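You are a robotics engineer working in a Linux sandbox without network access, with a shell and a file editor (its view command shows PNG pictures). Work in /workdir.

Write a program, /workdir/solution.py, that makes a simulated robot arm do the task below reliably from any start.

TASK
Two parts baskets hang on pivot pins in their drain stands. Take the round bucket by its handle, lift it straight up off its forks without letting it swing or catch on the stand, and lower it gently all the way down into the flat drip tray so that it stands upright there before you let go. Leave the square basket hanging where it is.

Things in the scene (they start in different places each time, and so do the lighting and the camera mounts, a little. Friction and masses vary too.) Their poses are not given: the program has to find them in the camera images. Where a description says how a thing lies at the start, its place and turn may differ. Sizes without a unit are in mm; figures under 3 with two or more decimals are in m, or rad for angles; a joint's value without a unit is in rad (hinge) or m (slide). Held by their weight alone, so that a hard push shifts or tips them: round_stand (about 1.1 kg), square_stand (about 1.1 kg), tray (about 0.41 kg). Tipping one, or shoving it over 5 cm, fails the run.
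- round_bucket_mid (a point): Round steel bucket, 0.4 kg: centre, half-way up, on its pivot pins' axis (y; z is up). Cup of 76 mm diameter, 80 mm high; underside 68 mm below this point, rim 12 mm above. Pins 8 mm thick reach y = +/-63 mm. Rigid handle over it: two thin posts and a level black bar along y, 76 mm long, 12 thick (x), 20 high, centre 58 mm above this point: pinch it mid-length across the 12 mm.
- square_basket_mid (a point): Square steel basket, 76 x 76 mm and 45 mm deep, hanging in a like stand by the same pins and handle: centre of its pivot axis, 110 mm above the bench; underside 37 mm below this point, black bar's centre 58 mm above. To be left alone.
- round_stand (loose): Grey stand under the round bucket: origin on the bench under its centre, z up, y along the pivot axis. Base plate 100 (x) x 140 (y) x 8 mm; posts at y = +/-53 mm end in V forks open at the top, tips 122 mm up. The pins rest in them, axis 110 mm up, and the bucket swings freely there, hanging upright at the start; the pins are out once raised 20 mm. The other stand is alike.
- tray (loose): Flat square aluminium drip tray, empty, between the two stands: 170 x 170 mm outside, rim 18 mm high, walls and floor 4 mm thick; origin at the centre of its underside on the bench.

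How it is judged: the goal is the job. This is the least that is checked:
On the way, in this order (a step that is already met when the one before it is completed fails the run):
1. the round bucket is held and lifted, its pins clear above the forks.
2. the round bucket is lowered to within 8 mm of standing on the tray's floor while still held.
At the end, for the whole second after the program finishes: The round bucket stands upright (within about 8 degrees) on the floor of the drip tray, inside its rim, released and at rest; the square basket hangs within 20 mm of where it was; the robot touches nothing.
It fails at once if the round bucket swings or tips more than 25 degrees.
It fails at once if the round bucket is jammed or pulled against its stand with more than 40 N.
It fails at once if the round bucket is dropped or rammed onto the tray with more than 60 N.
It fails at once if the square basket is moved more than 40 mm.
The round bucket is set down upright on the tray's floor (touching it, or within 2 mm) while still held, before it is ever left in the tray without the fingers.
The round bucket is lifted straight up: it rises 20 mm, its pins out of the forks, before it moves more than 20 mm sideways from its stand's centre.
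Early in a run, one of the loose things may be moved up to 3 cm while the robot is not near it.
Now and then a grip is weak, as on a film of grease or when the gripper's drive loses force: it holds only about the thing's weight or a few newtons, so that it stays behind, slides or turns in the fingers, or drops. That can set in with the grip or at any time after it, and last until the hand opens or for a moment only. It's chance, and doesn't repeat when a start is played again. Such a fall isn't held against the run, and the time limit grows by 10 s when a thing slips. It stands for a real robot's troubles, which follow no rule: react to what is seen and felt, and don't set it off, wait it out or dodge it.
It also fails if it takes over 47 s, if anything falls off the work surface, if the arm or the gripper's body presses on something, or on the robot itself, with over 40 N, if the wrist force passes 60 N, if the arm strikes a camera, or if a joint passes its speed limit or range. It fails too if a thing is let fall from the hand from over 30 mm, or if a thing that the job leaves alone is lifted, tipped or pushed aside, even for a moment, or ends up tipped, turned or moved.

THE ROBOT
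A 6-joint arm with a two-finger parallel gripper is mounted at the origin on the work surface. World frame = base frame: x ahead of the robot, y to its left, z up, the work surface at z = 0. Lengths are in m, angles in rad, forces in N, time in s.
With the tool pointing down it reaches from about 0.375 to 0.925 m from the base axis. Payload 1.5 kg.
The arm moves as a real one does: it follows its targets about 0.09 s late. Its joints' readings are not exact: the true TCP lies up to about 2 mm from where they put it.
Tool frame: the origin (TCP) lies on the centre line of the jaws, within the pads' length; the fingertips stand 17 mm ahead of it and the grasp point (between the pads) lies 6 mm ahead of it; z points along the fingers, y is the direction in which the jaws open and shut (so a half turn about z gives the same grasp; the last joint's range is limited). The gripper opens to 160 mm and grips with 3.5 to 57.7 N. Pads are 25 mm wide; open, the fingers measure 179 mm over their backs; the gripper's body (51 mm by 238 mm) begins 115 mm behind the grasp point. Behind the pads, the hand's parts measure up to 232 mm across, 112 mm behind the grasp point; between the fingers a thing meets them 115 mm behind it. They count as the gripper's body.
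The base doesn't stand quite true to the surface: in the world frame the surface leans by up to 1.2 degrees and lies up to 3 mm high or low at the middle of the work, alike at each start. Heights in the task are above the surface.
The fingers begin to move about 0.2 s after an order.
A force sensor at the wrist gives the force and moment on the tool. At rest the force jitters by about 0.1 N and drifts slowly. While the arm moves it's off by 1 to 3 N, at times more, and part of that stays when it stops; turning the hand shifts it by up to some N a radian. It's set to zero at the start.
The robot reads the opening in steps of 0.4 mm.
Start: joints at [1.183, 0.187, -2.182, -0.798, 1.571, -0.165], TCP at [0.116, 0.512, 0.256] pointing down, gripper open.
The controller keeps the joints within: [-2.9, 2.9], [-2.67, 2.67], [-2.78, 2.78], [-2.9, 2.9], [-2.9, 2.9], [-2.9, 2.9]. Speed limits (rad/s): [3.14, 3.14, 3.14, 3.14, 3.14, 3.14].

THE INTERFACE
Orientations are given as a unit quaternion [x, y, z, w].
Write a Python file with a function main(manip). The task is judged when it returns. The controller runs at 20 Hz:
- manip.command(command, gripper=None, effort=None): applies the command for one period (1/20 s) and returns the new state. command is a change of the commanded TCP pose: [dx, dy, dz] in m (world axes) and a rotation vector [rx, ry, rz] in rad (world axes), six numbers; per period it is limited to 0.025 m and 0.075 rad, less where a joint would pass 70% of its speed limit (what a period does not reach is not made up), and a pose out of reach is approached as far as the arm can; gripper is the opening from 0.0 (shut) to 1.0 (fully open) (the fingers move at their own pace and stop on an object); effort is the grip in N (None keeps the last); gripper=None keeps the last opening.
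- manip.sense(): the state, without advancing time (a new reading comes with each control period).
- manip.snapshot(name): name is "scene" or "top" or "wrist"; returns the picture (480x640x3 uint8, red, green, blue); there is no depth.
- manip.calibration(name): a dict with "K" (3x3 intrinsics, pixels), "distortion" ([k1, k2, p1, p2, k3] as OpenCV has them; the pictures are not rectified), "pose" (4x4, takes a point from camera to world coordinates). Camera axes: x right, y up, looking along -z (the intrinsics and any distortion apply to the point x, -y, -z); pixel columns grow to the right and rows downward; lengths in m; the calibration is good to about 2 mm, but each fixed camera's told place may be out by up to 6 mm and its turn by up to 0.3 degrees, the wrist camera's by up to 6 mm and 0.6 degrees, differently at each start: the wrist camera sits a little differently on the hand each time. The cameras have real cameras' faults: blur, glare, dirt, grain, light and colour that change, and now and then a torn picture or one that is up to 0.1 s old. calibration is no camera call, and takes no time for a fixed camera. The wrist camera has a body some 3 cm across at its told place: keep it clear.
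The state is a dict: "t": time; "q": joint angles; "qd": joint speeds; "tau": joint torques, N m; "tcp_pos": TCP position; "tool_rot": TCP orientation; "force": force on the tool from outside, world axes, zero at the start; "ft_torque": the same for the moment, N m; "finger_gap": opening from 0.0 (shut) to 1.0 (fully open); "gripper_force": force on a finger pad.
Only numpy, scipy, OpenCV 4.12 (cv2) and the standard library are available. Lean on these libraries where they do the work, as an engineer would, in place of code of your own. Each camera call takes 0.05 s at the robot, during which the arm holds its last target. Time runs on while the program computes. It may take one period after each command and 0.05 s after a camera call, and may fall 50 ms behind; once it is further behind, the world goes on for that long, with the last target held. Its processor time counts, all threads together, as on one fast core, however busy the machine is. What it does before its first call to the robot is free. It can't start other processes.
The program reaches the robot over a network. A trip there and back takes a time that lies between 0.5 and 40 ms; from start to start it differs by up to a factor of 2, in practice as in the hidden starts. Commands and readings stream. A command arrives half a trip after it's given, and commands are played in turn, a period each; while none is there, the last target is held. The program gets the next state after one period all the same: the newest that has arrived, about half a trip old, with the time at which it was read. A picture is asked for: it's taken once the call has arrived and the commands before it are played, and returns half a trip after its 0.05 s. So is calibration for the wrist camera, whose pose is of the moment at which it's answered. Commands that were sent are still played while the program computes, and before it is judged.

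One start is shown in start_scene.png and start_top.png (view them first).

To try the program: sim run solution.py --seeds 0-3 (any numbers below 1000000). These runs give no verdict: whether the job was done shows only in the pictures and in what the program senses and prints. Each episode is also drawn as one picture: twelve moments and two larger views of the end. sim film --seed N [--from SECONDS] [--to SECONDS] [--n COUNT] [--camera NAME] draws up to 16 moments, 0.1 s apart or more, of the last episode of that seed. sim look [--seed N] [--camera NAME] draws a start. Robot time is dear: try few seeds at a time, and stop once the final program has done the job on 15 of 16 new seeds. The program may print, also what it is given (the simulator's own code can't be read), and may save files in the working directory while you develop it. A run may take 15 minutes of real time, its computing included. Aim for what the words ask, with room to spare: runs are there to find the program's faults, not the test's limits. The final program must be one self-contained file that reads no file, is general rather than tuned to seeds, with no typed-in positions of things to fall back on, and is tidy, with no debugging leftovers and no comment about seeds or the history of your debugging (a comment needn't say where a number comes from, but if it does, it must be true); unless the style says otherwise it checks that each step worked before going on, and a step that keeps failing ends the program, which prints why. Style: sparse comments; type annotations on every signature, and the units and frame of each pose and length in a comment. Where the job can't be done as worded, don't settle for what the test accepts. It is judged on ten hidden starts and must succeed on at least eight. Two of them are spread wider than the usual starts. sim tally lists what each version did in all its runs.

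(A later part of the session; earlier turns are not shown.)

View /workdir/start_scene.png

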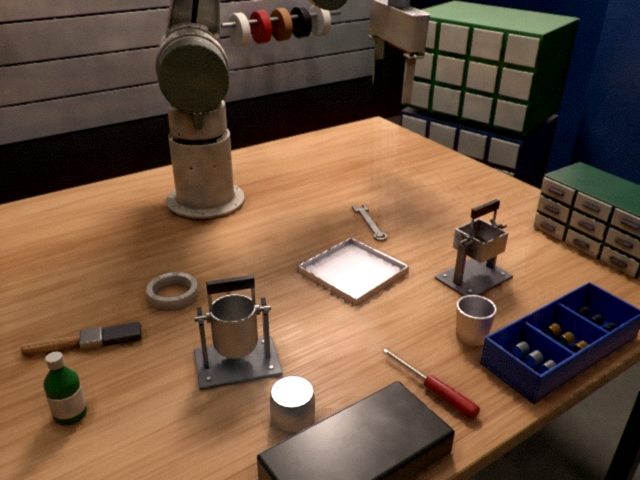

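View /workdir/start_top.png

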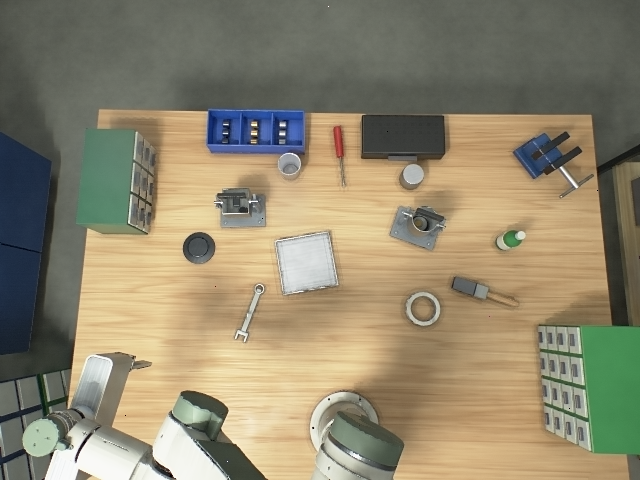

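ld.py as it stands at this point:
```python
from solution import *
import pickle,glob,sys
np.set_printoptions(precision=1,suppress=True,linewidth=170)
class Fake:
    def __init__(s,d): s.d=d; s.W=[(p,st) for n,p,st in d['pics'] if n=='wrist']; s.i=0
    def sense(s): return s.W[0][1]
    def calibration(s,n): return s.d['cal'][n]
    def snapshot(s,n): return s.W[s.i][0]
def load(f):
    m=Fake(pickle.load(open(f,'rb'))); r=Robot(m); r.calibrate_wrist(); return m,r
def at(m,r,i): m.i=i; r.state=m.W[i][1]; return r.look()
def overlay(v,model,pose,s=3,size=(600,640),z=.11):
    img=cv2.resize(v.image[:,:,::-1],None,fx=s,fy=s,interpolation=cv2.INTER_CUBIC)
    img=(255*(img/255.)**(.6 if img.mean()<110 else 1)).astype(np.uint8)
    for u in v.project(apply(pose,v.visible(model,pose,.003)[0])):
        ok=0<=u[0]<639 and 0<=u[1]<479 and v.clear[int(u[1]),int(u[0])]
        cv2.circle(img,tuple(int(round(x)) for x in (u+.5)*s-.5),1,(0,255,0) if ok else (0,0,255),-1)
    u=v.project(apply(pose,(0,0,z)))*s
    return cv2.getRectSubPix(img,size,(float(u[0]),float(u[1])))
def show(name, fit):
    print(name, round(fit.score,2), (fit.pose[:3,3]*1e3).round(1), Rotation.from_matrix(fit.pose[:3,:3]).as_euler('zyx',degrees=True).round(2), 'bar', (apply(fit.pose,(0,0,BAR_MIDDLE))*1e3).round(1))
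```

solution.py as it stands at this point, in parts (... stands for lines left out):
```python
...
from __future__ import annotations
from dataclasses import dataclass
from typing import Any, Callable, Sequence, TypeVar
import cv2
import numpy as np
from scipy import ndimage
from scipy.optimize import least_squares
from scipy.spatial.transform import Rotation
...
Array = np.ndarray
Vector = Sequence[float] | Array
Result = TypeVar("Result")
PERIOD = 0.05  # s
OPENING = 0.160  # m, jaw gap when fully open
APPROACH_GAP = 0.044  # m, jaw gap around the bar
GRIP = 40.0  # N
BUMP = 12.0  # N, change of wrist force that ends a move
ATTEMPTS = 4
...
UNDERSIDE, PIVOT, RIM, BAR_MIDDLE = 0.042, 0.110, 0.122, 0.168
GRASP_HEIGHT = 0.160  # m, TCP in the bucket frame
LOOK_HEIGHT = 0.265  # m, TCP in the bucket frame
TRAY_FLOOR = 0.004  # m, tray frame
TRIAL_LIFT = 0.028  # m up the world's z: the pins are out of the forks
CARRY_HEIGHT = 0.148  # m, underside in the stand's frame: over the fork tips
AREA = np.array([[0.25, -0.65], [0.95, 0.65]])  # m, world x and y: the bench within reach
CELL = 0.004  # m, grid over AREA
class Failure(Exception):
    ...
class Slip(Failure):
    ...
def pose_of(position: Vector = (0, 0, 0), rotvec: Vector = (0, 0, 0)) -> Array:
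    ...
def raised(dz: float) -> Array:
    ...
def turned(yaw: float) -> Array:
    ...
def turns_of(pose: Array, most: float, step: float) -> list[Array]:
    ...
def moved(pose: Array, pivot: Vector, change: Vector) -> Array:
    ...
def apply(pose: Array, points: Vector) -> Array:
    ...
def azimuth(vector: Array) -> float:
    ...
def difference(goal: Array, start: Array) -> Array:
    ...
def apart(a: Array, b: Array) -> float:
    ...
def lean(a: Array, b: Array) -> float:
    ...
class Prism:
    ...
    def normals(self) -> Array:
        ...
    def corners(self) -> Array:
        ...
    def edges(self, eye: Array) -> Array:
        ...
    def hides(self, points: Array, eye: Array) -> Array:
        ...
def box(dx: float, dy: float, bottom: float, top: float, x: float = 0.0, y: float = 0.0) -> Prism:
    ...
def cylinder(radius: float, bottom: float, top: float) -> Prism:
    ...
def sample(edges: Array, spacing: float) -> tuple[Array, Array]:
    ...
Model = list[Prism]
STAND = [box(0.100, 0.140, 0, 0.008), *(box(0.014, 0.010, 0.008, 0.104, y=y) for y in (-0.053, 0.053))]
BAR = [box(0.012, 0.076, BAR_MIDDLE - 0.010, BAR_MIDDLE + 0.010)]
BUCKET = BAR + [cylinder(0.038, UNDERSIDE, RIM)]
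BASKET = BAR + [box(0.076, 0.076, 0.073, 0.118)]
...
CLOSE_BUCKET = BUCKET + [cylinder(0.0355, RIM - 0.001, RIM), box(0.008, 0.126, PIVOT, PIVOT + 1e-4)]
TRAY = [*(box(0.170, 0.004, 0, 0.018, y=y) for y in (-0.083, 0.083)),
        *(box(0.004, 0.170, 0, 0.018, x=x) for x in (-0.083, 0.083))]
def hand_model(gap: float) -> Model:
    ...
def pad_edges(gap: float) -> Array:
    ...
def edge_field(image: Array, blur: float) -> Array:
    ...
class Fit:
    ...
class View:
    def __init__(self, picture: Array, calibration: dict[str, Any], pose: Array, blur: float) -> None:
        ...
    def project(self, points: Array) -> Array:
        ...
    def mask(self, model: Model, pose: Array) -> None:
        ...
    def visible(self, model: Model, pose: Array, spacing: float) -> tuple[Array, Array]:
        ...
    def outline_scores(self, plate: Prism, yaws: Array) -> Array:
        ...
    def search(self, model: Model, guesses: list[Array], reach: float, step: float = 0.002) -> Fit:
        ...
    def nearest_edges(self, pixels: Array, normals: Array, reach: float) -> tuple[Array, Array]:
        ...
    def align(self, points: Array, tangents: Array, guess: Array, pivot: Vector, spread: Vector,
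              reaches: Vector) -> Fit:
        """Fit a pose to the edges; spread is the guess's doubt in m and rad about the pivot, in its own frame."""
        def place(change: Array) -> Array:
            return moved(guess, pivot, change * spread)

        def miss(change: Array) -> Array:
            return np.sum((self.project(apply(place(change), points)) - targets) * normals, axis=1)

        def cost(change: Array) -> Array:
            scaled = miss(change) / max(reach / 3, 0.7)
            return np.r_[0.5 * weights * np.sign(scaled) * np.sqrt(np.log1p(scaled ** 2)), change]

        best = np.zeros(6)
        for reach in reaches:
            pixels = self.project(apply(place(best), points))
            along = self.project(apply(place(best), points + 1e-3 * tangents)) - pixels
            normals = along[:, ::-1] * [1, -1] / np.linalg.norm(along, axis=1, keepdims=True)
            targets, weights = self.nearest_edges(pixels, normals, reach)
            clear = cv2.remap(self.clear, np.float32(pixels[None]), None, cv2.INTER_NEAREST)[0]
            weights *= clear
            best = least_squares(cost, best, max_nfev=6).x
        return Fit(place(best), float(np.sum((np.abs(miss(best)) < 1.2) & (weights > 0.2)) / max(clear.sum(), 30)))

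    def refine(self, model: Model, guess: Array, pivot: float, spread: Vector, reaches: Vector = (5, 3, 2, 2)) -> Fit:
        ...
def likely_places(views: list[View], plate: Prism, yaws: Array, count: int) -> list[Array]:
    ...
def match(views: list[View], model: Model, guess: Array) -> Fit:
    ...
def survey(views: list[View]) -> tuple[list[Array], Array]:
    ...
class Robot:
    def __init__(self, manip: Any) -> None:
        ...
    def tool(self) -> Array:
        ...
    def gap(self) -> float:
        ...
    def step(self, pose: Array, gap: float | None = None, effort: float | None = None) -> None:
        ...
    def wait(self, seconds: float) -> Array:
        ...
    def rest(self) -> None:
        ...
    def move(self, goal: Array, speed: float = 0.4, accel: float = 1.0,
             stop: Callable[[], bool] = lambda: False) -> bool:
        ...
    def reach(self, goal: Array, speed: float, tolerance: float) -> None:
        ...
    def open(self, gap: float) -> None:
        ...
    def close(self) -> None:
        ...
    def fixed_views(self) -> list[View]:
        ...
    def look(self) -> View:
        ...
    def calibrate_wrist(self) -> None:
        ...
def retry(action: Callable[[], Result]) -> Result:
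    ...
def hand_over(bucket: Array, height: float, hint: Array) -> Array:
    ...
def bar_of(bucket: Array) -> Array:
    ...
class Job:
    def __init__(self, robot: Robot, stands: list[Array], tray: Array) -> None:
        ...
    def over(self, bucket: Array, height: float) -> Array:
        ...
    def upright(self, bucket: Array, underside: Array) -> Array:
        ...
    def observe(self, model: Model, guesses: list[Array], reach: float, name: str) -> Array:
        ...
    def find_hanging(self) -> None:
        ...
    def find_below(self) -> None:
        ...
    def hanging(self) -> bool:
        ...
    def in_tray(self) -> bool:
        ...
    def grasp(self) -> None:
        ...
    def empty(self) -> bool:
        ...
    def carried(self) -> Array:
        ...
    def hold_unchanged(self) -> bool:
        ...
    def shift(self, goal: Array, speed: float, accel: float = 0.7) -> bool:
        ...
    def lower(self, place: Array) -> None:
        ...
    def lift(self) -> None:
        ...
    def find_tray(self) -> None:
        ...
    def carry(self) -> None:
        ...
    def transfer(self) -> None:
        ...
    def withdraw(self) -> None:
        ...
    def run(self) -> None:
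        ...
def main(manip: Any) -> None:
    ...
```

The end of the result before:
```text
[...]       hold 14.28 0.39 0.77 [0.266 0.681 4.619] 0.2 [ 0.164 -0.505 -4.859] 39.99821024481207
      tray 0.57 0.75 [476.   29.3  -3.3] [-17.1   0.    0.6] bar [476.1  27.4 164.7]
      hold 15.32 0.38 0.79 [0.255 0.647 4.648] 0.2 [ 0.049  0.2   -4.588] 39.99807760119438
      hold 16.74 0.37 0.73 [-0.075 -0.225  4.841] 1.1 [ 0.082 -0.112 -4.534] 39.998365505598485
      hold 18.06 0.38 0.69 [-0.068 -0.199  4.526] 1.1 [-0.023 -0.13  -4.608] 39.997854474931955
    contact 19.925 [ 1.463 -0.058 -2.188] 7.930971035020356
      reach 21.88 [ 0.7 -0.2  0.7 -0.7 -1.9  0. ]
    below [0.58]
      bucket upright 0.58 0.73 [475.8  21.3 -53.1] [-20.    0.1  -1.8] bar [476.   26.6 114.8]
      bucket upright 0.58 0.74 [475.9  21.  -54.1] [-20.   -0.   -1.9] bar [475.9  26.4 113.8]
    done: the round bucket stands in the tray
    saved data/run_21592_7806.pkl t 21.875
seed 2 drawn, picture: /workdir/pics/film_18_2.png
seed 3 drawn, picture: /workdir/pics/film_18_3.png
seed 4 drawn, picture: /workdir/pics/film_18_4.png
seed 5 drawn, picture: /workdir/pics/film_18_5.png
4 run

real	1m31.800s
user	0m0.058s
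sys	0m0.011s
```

```bash
cd /workdir; cat > t6.py <<'E'
from ld import *
tiles=[]
G={'21625':((.6637,.2433,-.002),10.4),'21591':((.5428,-.2934,-.003),-3.1),'21590':((.5362,.3292,-.005),16.4),'21592':((.5931,-.3082,-.005),-20),'21333':((.6418,.3215,-.006),-15),'21337':((.4737,-.3724,-.005),16.8)}
for k,(p,y) in G.items():
    m,r=load(glob.glob(f'data/run_{k}*')[0]); g=pose_of(p,(0,0,np.radians(y)))
    idx=[i for i,(_,s) in enumerate(m.W) if s['finger_gap']<.3][0]
    for i in (2,idx):
        v=at(m,r,i); S=[.004,.004,.008,.015,.015,.05]
        fit=v.refine(STAND+CLOSE_BUCKET,g,PIVOT,S); show(f'{k} {i} all',fit)
        # plan view at rim height, radial profile
        rr=np.arange(.030,.043,.00025); th=np.radians(np.r_[-50:50:2,130:230:2])
        pts=np.stack([rr*np.cos(th)[:,None],rr*np.sin(th)[:,None],np.full((len(th),len(rr)),RIM)],-1)
        px=np.float32(v.project(apply(fit.pose,pts)))
        prof=cv2.remap(np.float32(v.image).mean(2),px,None,cv2.INTER_CUBIC); c=cv2.remap(v.clear,px,None,cv2.INTER_NEAREST).min(1)
        gr=np.abs(np.gradient(prof,axis=1))[c>0].mean(0); pk=[j for j in range(1,len(rr)-1) if gr[j]>gr[j-1] and gr[j]>gr[j+1] and gr[j]>.4*gr.max()]
        print('   rim peaks',rr[pk]*1e3)
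        gx,gy=np.meshgrid(np.arange(-.045,.045,.00025),np.arange(.07,-.07,-.00025))
        for z in ((RIM,.178) if i==2 else (RIM,)):
            px=np.float32(v.project(apply(fit.pose,np.dstack([gx,gy,gx*0+z]))))
            im=cv2.remap(v.image[:,:,::-1].copy(),px,None,cv2.INTER_CUBIC); im=(255*(im/255.)**(.6 if im.mean()<110 else 1)).astype(np.uint8)
            if z==RIM:
                for a in np.radians(np.arange(0,360,6)):
                    for R in(142,152): cv2.circle(im,(int(180+R*np.cos(a)+.5),int(280+R*np.sin(a)+.5)),1,(0,255,0),-1)
            else: cv2.rectangle(im,(156,128),(204,432),(0,255,0),1)
            tiles.append(im)
cv2.imwrite('m.png',np.vstack([np.hstack(tiles[i:i+6]) for i in range(0,18,6)]))
E
python3 t6.py
```

View /workdir/m.png

```text
pads 0.9930555555555556 [ 4.1 -1.4 -0.6  2.4  0.8 -3.1]
21625 2 all 0.63 [663.9 243.4  -2.8] [10.4 -0.7  0.5] bar [662.  241.9 165.2]
   rim peaks [35.5 36.3 38. ]
21625 4 all 0.58 [663.  242.5  -0.6] [11.1 -0.5  0.2] bar [661.5 241.8 167.3]
   rim peaks [35. 38.]
pads 0.9930555555555556 [-0.4 -0.9  2.9 -3.2  0.8  3. ]
21591 2 all 0.66 [ 543.  -293.3   -6.2] [-3.4 -1.   0.1] bar [ 540.  -293.4  161.8]
   rim peaks [35.8 37.5]
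21591 4 all 0.7 [ 542.2 -293.9   -3.5] [-3.1 -0.9  0. ] bar [ 539.7 -293.9  164.4]
   rim peaks [35.5 37.5 39. ]
pads 0.9861111111111112 [-1.4 -1.  -3.8 -3.7 -0.9  5.5]
21590 2 all 0.71 [536.2 329.1  -7.3] [16.6 -0.4  0.2] bar [535.1 328.7 160.7]
   rim peaks [35.8 37.3]
21590 4 all 0.56 [535.9 329.   -4.9] [16.8 -0.4  0.1] bar [534.6 328.8 163.1]
   rim peaks [35.5 37.5 38.8]
pads 1.0 [-3.9 -1.7 -1.7  2.  -2.8 -1.9]
21592 2 all 0.63 [ 593.1 -308.2   -7.1] [-19.9  -0.4   0.6] bar [ 591.9 -310.1  160.9]
   rim peaks [36.  37.8]
21592 4 all 0.62 [ 594.4 -310.3   -3.7] [-17.6  -0.6  -0.5] bar [ 592.7 -308.9  164.3]
   rim peaks [36. 38.]
pads 1.0 [ 3.1 -2.4  2.2 -5.   1.2  6.3]
21333 2 all 0.64 [641.5 321.7  -7.5] [-15.1  -0.1   0.4] bar [641.3 320.5 160.5]
   rim peaks [35.8]
21333 3 all 0.59 [641.5 321.3  -5.6] [-15.   -0.    0.4] bar [641.4 320.1 162.4]
   rim peaks [35.5 37.8]
pads 1.0 [ 2.2  3.   1.2 -4.   0.9  2.9]
21337 2 all 0.74 [ 473.9 -372.1   -5.8] [16.7 -0.9  0.2] bar [ 471.3 -372.6  162.2]
   rim peaks [35.8 37.5]
21337 3 all 0.74 [ 473.4 -372.5   -4.4] [16.9 -0.8  0. ] bar [ 471.1 -372.6  163.6]
   rim peaks [35.5 37.5]
```

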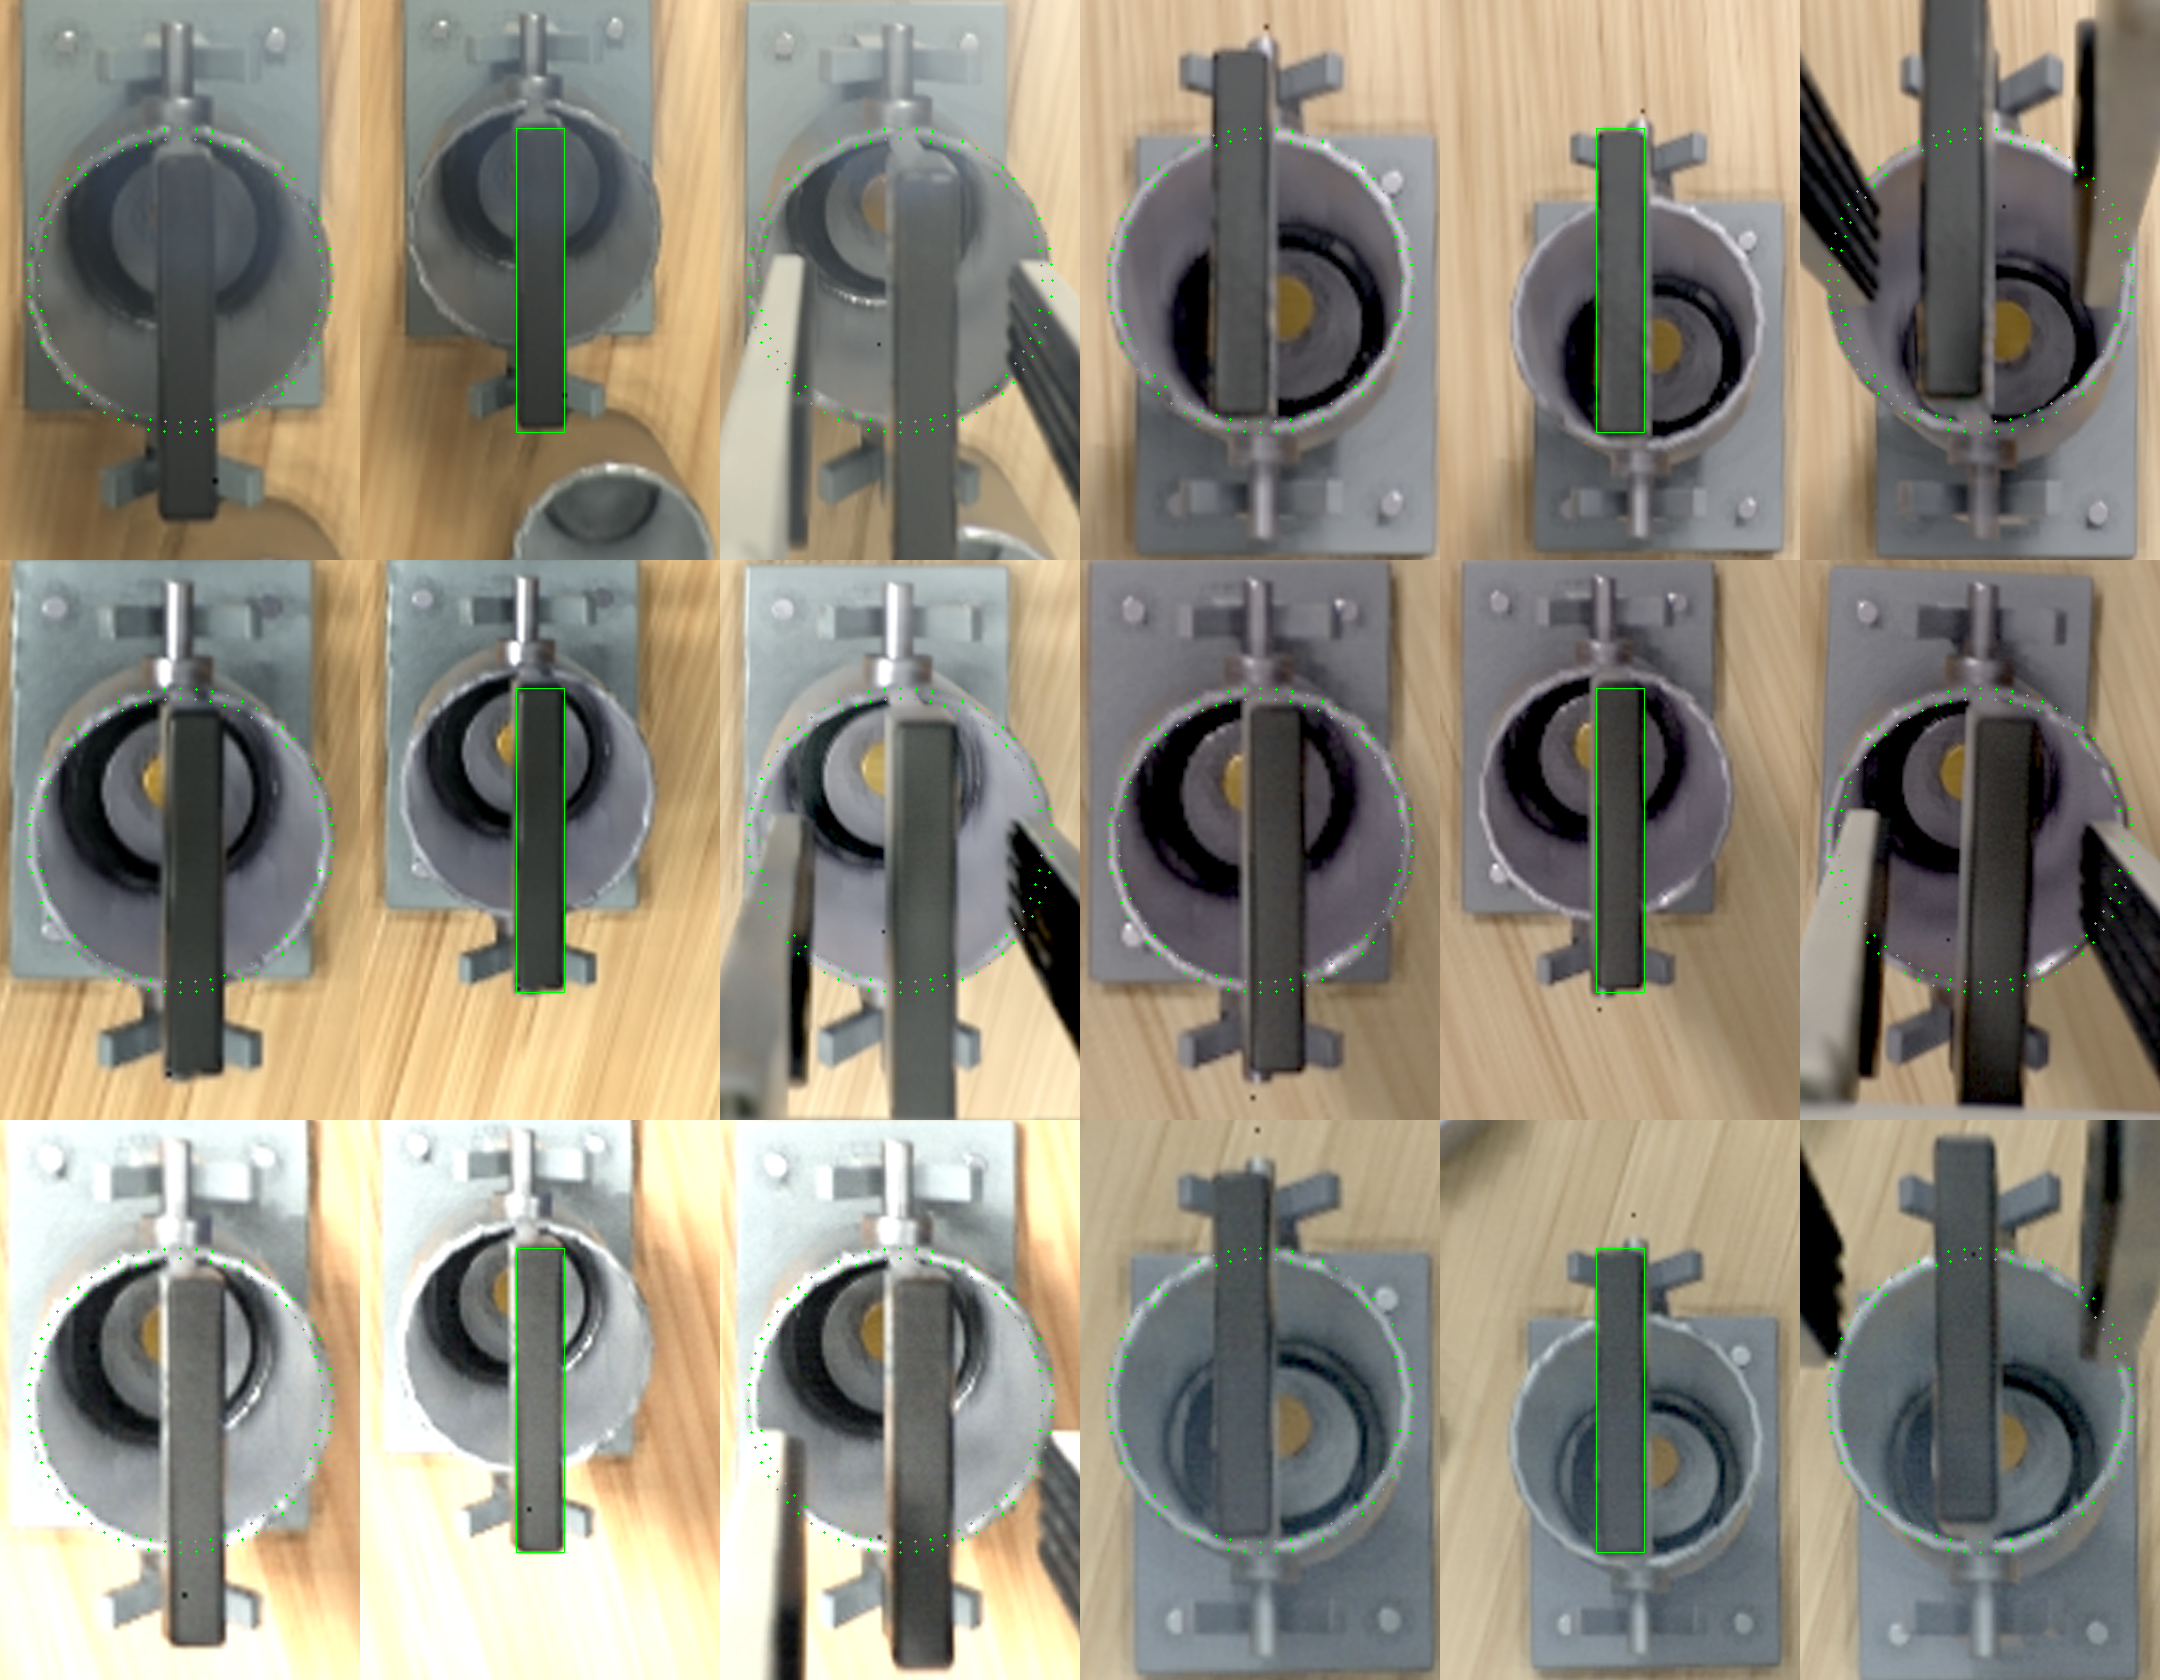

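```bash
cd /workdir; python3 - <<'E'
s=open('solution.py').read()
a='''            weights *= clear
'''
b='''            length = np.linalg.norm(along, axis=1)
            clear = clear * np.minimum(length / np.median(length), 1)
            weights *= np.sqrt(clear)
'''
assert a in s
s=s.replace(a,b)
a='''        return Fit(place(best), float(np.sum((np.abs(miss(best)) < 1.2) & (weights > 0.2)) / max(clear.sum(), 30)))'''
b='''        return Fit(place(best), float(clear[(np.abs(miss(best)) < 1.2) & (weights > 0.2)].sum() / max(clear.sum(), 30)))'''
assert a in s
s=s.replace(a,b)
open('solution.py','w').write(s)
E
cat > t7.py <<'E'
from ld import *
import solution,io,contextlib
G={'21625':((.6637,.2433,-.002),10.4),'21591':((.5428,-.2934,-.003),-3.1),'21590':((.5362,.3292,-.005),16.4),'21592':((.5931,-.3082,-.005),-20),'21333':((.6418,.3215,-.006),-15),'21337':((.4737,-.3724,-.005),16.8)}
D={}
for k,(p,y) in G.items():
    with contextlib.redirect_stdout(io.StringIO()): m,r=load(glob.glob(f'data/run_{k}*')[0])
    V=[(at(m,r,i),r.tool(),r.gap()) for i in range(1,len(m.W))]
    D[k]=(pose_of(p,(0,0,np.radians(y))),V)
S=[.004,.004,.008,.015,.015,.05]
PIN=box(.008,.126,PIVOT,PIVOT+1e-4)
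def ev(name,B,ST,verbose=False):
    near=[];hold=[];fin=[];sc=[]
    for k,(g,V) in D.items():
        h=V[1][0].refine(ST+B,g,PIVOT,S); sc.append(h.score); h=h.pose
        first=[i for i,(v,T,gap) in enumerate(V) if gap<.02]
        if k=='21625': first=first[2:]
        n=V[first[0]-1][0].refine(ST+B,h,PIVOT,S).pose
        near.append(np.r_[(bar_of(np.linalg.inv(h)@n)-(0,0,BAR_MIDDLE))*1e3,np.degrees(lean(n,h))])
        Tg=V[first[0]-1][1]; held=np.linalg.inv(Tg)@n
        hs=[]
        for i in first:
            v,T,_=V[i]; e=T@held
            gs=[moved(e,(0,0,BAR_MIDDLE),(0,0,s,t,0,0)) for s in np.arange(-.036,.013,.004) for t in(-.08,0,.08)]
            f=v.refine(B,v.search(B,gs,0).pose,BAR_MIDDLE,[.0005,.002,.004,.04,.005,.005],(3,2,2))
            hs.append([(bar_of(f.pose)-bar_of(e))[2]*1e3,np.degrees(lean(f.pose,e))])
        hold+=hs
        if verbose: print(k,np.array(hs)[:,0])
        v,T,_=V[-1]; e=V[first[-1]][1]@held
        if k not in('21333','21337'): e=raised(-.012)@e
        f=v.refine(B,v.search(B,turns_of(e,4,4),.012).pose,PIVOT,S)
        fin.append([(bar_of(f.pose)-bar_of(e))[2]*1e3,np.degrees(lean(f.pose,e))])
    print(name,'score %.2f'%np.mean(sc),'near',np.mean(near,0),np.std(near,0),'hold',np.mean(hold,0),np.std(hold,0),np.abs(hold).max(0),'fin',np.mean(fin,0),np.std(fin,0))
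def mk(L=.076,W=.012,ro=.038,ri=.0355,top=.178): return [box(W,L,.158,top),cylinder(ro,UNDERSIDE,RIM),cylinder(ri,RIM-.001,RIM),PIN]
ev('base',mk(),STAND)
ev('plate',mk(),STAND[:1])
ev('bar',mk(.0745,.0115),STAND[:1])
ev('ri35',mk(.0745,.0115,ri=.035),STAND[:1])
ev('ri35 ro375',mk(.0745,.0115,ri=.035,ro=.0375),STAND[:1],True)
ev('ri345 ro375',mk(.0745,.0115,ri=.0345,ro=.0375),STAND[:1])
ev('ri35 ro375 w12',mk(.075,.012,ri=.035,ro=.0375),STAND[:1])
E
OPENBLAS_NUM_THREADS=1 python3 t7.py
```

```text
base score 0.73 near [-0.3 -0.1  2.8  0.3] [0.5 0.7 0.1 0.1] hold [-0.6  0.5] [4.6 0.4] [11.2  1.8] fin [-6.   0.6] [2.6 0.3]
plate score 0.75 near [-0.4 -0.1  3.2  0.3] [0.5 0.8 0.6 0.2] hold [-0.9  0.5] [4.4 0.4] [11.  2.] fin [-6.2  0.6] [2.3 0.3]
bar score 0.75 near [-0.4  0.1  3.3  0.4] [0.4 0.8 1.  0.2] hold [-2.2  0.7] [3.3 0.8] [8.  3.1] fin [-5.8  0.6] [2.1 0.4]
ri35 score 0.77 near [-0.5 -0.   3.2  0.6] [0.5 1.2 0.9 0.1] hold [-2.3  0.6] [4.5 0.5] [12.7  2.4] fin [-4.3  0.5] [2.7 0.4]
21625 [2.4 2.3 1.8 1.5 9.2 9.6]
21591 [ -8.7  -7.8 -10.2 -11.7  -6.8  -6.7]
21590 [6.9 1.7 0.2 0.6 0.3 1.  0.6]
21592 [-1.5  0.4 -0.1 -0.5  0.9  0.  -0.1]
21333 [-5.3 -5.3 -4.  -0.9 -1.4 -1.9]
21337 [-2.9 -1.6 -1.  -0.8 -1.1 -0.5]
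ri35 ro375 score 0.74 near [-0.5  0.2  3.3  0.6] [0.5 1.2 1.5 0.2] hold [-1.1  0.4] [4.5 0.4] [11.7  2. ] fin [-4.2  0.5] [2.  0.4]
ri345 ro375 score 0.74 near [-0.6  0.1  2.9  0.6] [0.5 1.3 1.2 0.2] hold [-0.7  0.4] [3.9 0.4] [10.   2.1] fin [-2.5  0.5] [2.6 0.5]
ri35 ro375 w12 score 0.74 near [-0.5  0.1  3.   0.5] [0.5 1.1 1.6 0.2] hold [-1.3  0.5] [3.7 0.4] [10.2  1.8] fin [-4.7  0.5] [2.3 0.4]
```

```bash
cd /workdir; cat > t8.py <<'E'
exec(open('t7.py').read().split('S=[')[0])
np.set_printoptions(precision=2)
def feat(v):
    g=cv2.cvtColor(v.smooth,cv2.COLOR_RGB2GRAY)
    return g-cv2.GaussianBlur(g,(0,0),3)
tiles=[]
for k,(g,V) in D.items():
    first=[i for i,(v,T,gap) in enumerate(V) if gap<.02]
    ref=first[2] if k=='21625' else first[0]
    v0,T,_=V[ref]
    b=T@np.array([[0,1,0,0],[1,0,0,0],[0,0,-1,GRASP_HEIGHT],[0,0,0,1.]])
    mask=np.zeros((480,640),np.uint8)
    cv2.fillConvexPoly(mask,np.int32(v0.project(apply(b,cylinder(.036,0,RIM).corners()[1]))),1)
    mask*=cv2.erode(v0.clear,np.ones((7,7)))
    x,y,w,h=cv2.boundingRect(mask)
    out=[]
    for i in first:
        v=V[i][0]; R=14
        res=[]
        for F in (feat,lambda v:v.field):
            c=cv2.matchTemplate(F(v)[y-R:y+h+R,x-R:x+w+R],F(v0)[y:y+h,x:x+w],cv2.TM_CCORR_NORMED,mask=mask[y:y+h,x:x+w])
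            c=cv2.resize(c,None,fx=5,fy=5,interpolation=cv2.INTER_CUBIC)
            _,mx,_,loc=cv2.minMaxLoc(c); res+=[mx,*((np.array(loc)-2)/5-R)]
        print(k,i,np.array(res))
        if i in(first[0],first[-2]): tiles.append(cv2.resize((v.image[:,:,::-1]*(.4+.6*mask[...,None])).astype(np.uint8)[180:340,270:430],None,fx=2,fy=2))
cv2.imwrite('m.png',np.vstack([np.hstack(tiles[i:i+6]) for i in range(0,12,6)]))
E
OPENBLAS_NUM_THREADS=1 python3 t8.py
```

View /workdir/m.png

```text
21625 5 [ 0.43 -3.2  -5.2   0.54 -3.6  -5.6 ]
21625 6 [ 0.44 -3.2  -5.2   0.54 -3.6  -5.6 ]
21625 12 [1. 0. 0. 1. 0. 0.]
21625 13 [ 0.98  0.2  -0.2   0.98  0.    0.  ]
21625 14 [ 0.94  0.   -0.2   0.93  0.2  -0.2 ]
21625 15 [ 0.95  0.2  -0.2   0.92  0.2  -0.2 ]
21625 16 [ 0.94  0.   -0.2   0.92  0.2  -0.2 ]
21625 17 [ 0.95  0.   -0.2   0.92  0.   -0.2 ]
21591 5 [1. 0. 0. 1. 0. 0.]
21591 6 [ 0.98 -0.2   0.    0.97  0.    0.  ]
21591 7 [ 0.94 -0.2  -0.2   0.91  0.   -0.2 ]
21591 8 [ 0.93 -0.2  -0.2   0.91  0.    0.  ]
21591 9 [ 0.93 -0.4  -0.2   0.91  0.   -0.2 ]
21591 10 [ 0.94 -0.4   0.    0.91  0.   -0.2 ]
21590 5 [1. 0. 0. 1. 0. 0.]
21590 6 [ 0.98 -0.2   0.2   0.98  0.    0.  ]
21590 7 [ 0.93  0.2  -0.2   0.9   0.    0.2 ]
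21590 8 [ 0.93  0.2  -0.2   0.9   0.    0.2 ]
21590 9 [ 0.94  0.2  -0.2   0.9   0.    0.  ]
21590 10 [ 0.93  0.   -0.2   0.9  -0.2   0.2 ]
21590 11 [ 0.93 -0.2  -0.2   0.9  -0.2   0.2 ]
21592 5 [1. 0. 0. 1. 0. 0.]
21592 6 [0.99 0.   0.   0.99 0.   0.  ]
21592 7 [ 0.95  0.   -0.2   0.94  0.    0.2 ]
21592 8 [ 0.96  0.   -0.2   0.94  0.    0.2 ]
21592 9 [ 0.95  0.   -0.2   0.94  0.    0.2 ]
21592 10 [ 0.95 -0.2   0.    0.93  0.    0.2 ]
21592 11 [ 0.95 -0.2   0.    0.94  0.    0.2 ]
21333 4 [1. 0. 0. 1. 0. 0.]
21333 5 [ 1.   -0.2   0.2   0.98 -0.2   0.  ]
21333 6 [ 0.99 -0.2   0.2   0.97 -0.2   0.  ]
21333 7 [0.93 0.   0.   0.87 0.   0.  ]
21333 8 [ 0.9   0.   -0.2   0.82 -0.2   0.4 ]
21333 9 [ 0.88  0.2  -0.4   0.82  0.    0.2 ]
21337 4 [1. 0. 0. 1. 0. 0.]
21337 5 [ 0.95 -0.2   0.    0.96  0.   -0.2 ]
21337 6 [ 0.94 -0.2  -0.2   0.96 -0.2  -0.2 ]
21337 7 [ 0.89 -0.2   0.    0.87  0.    0.  ]
21337 8 [ 0.89 -0.2  -0.2   0.88  0.2   0.  ]
21337 9 [0.9  0.6  0.2  0.88 0.6  0.4 ]
```

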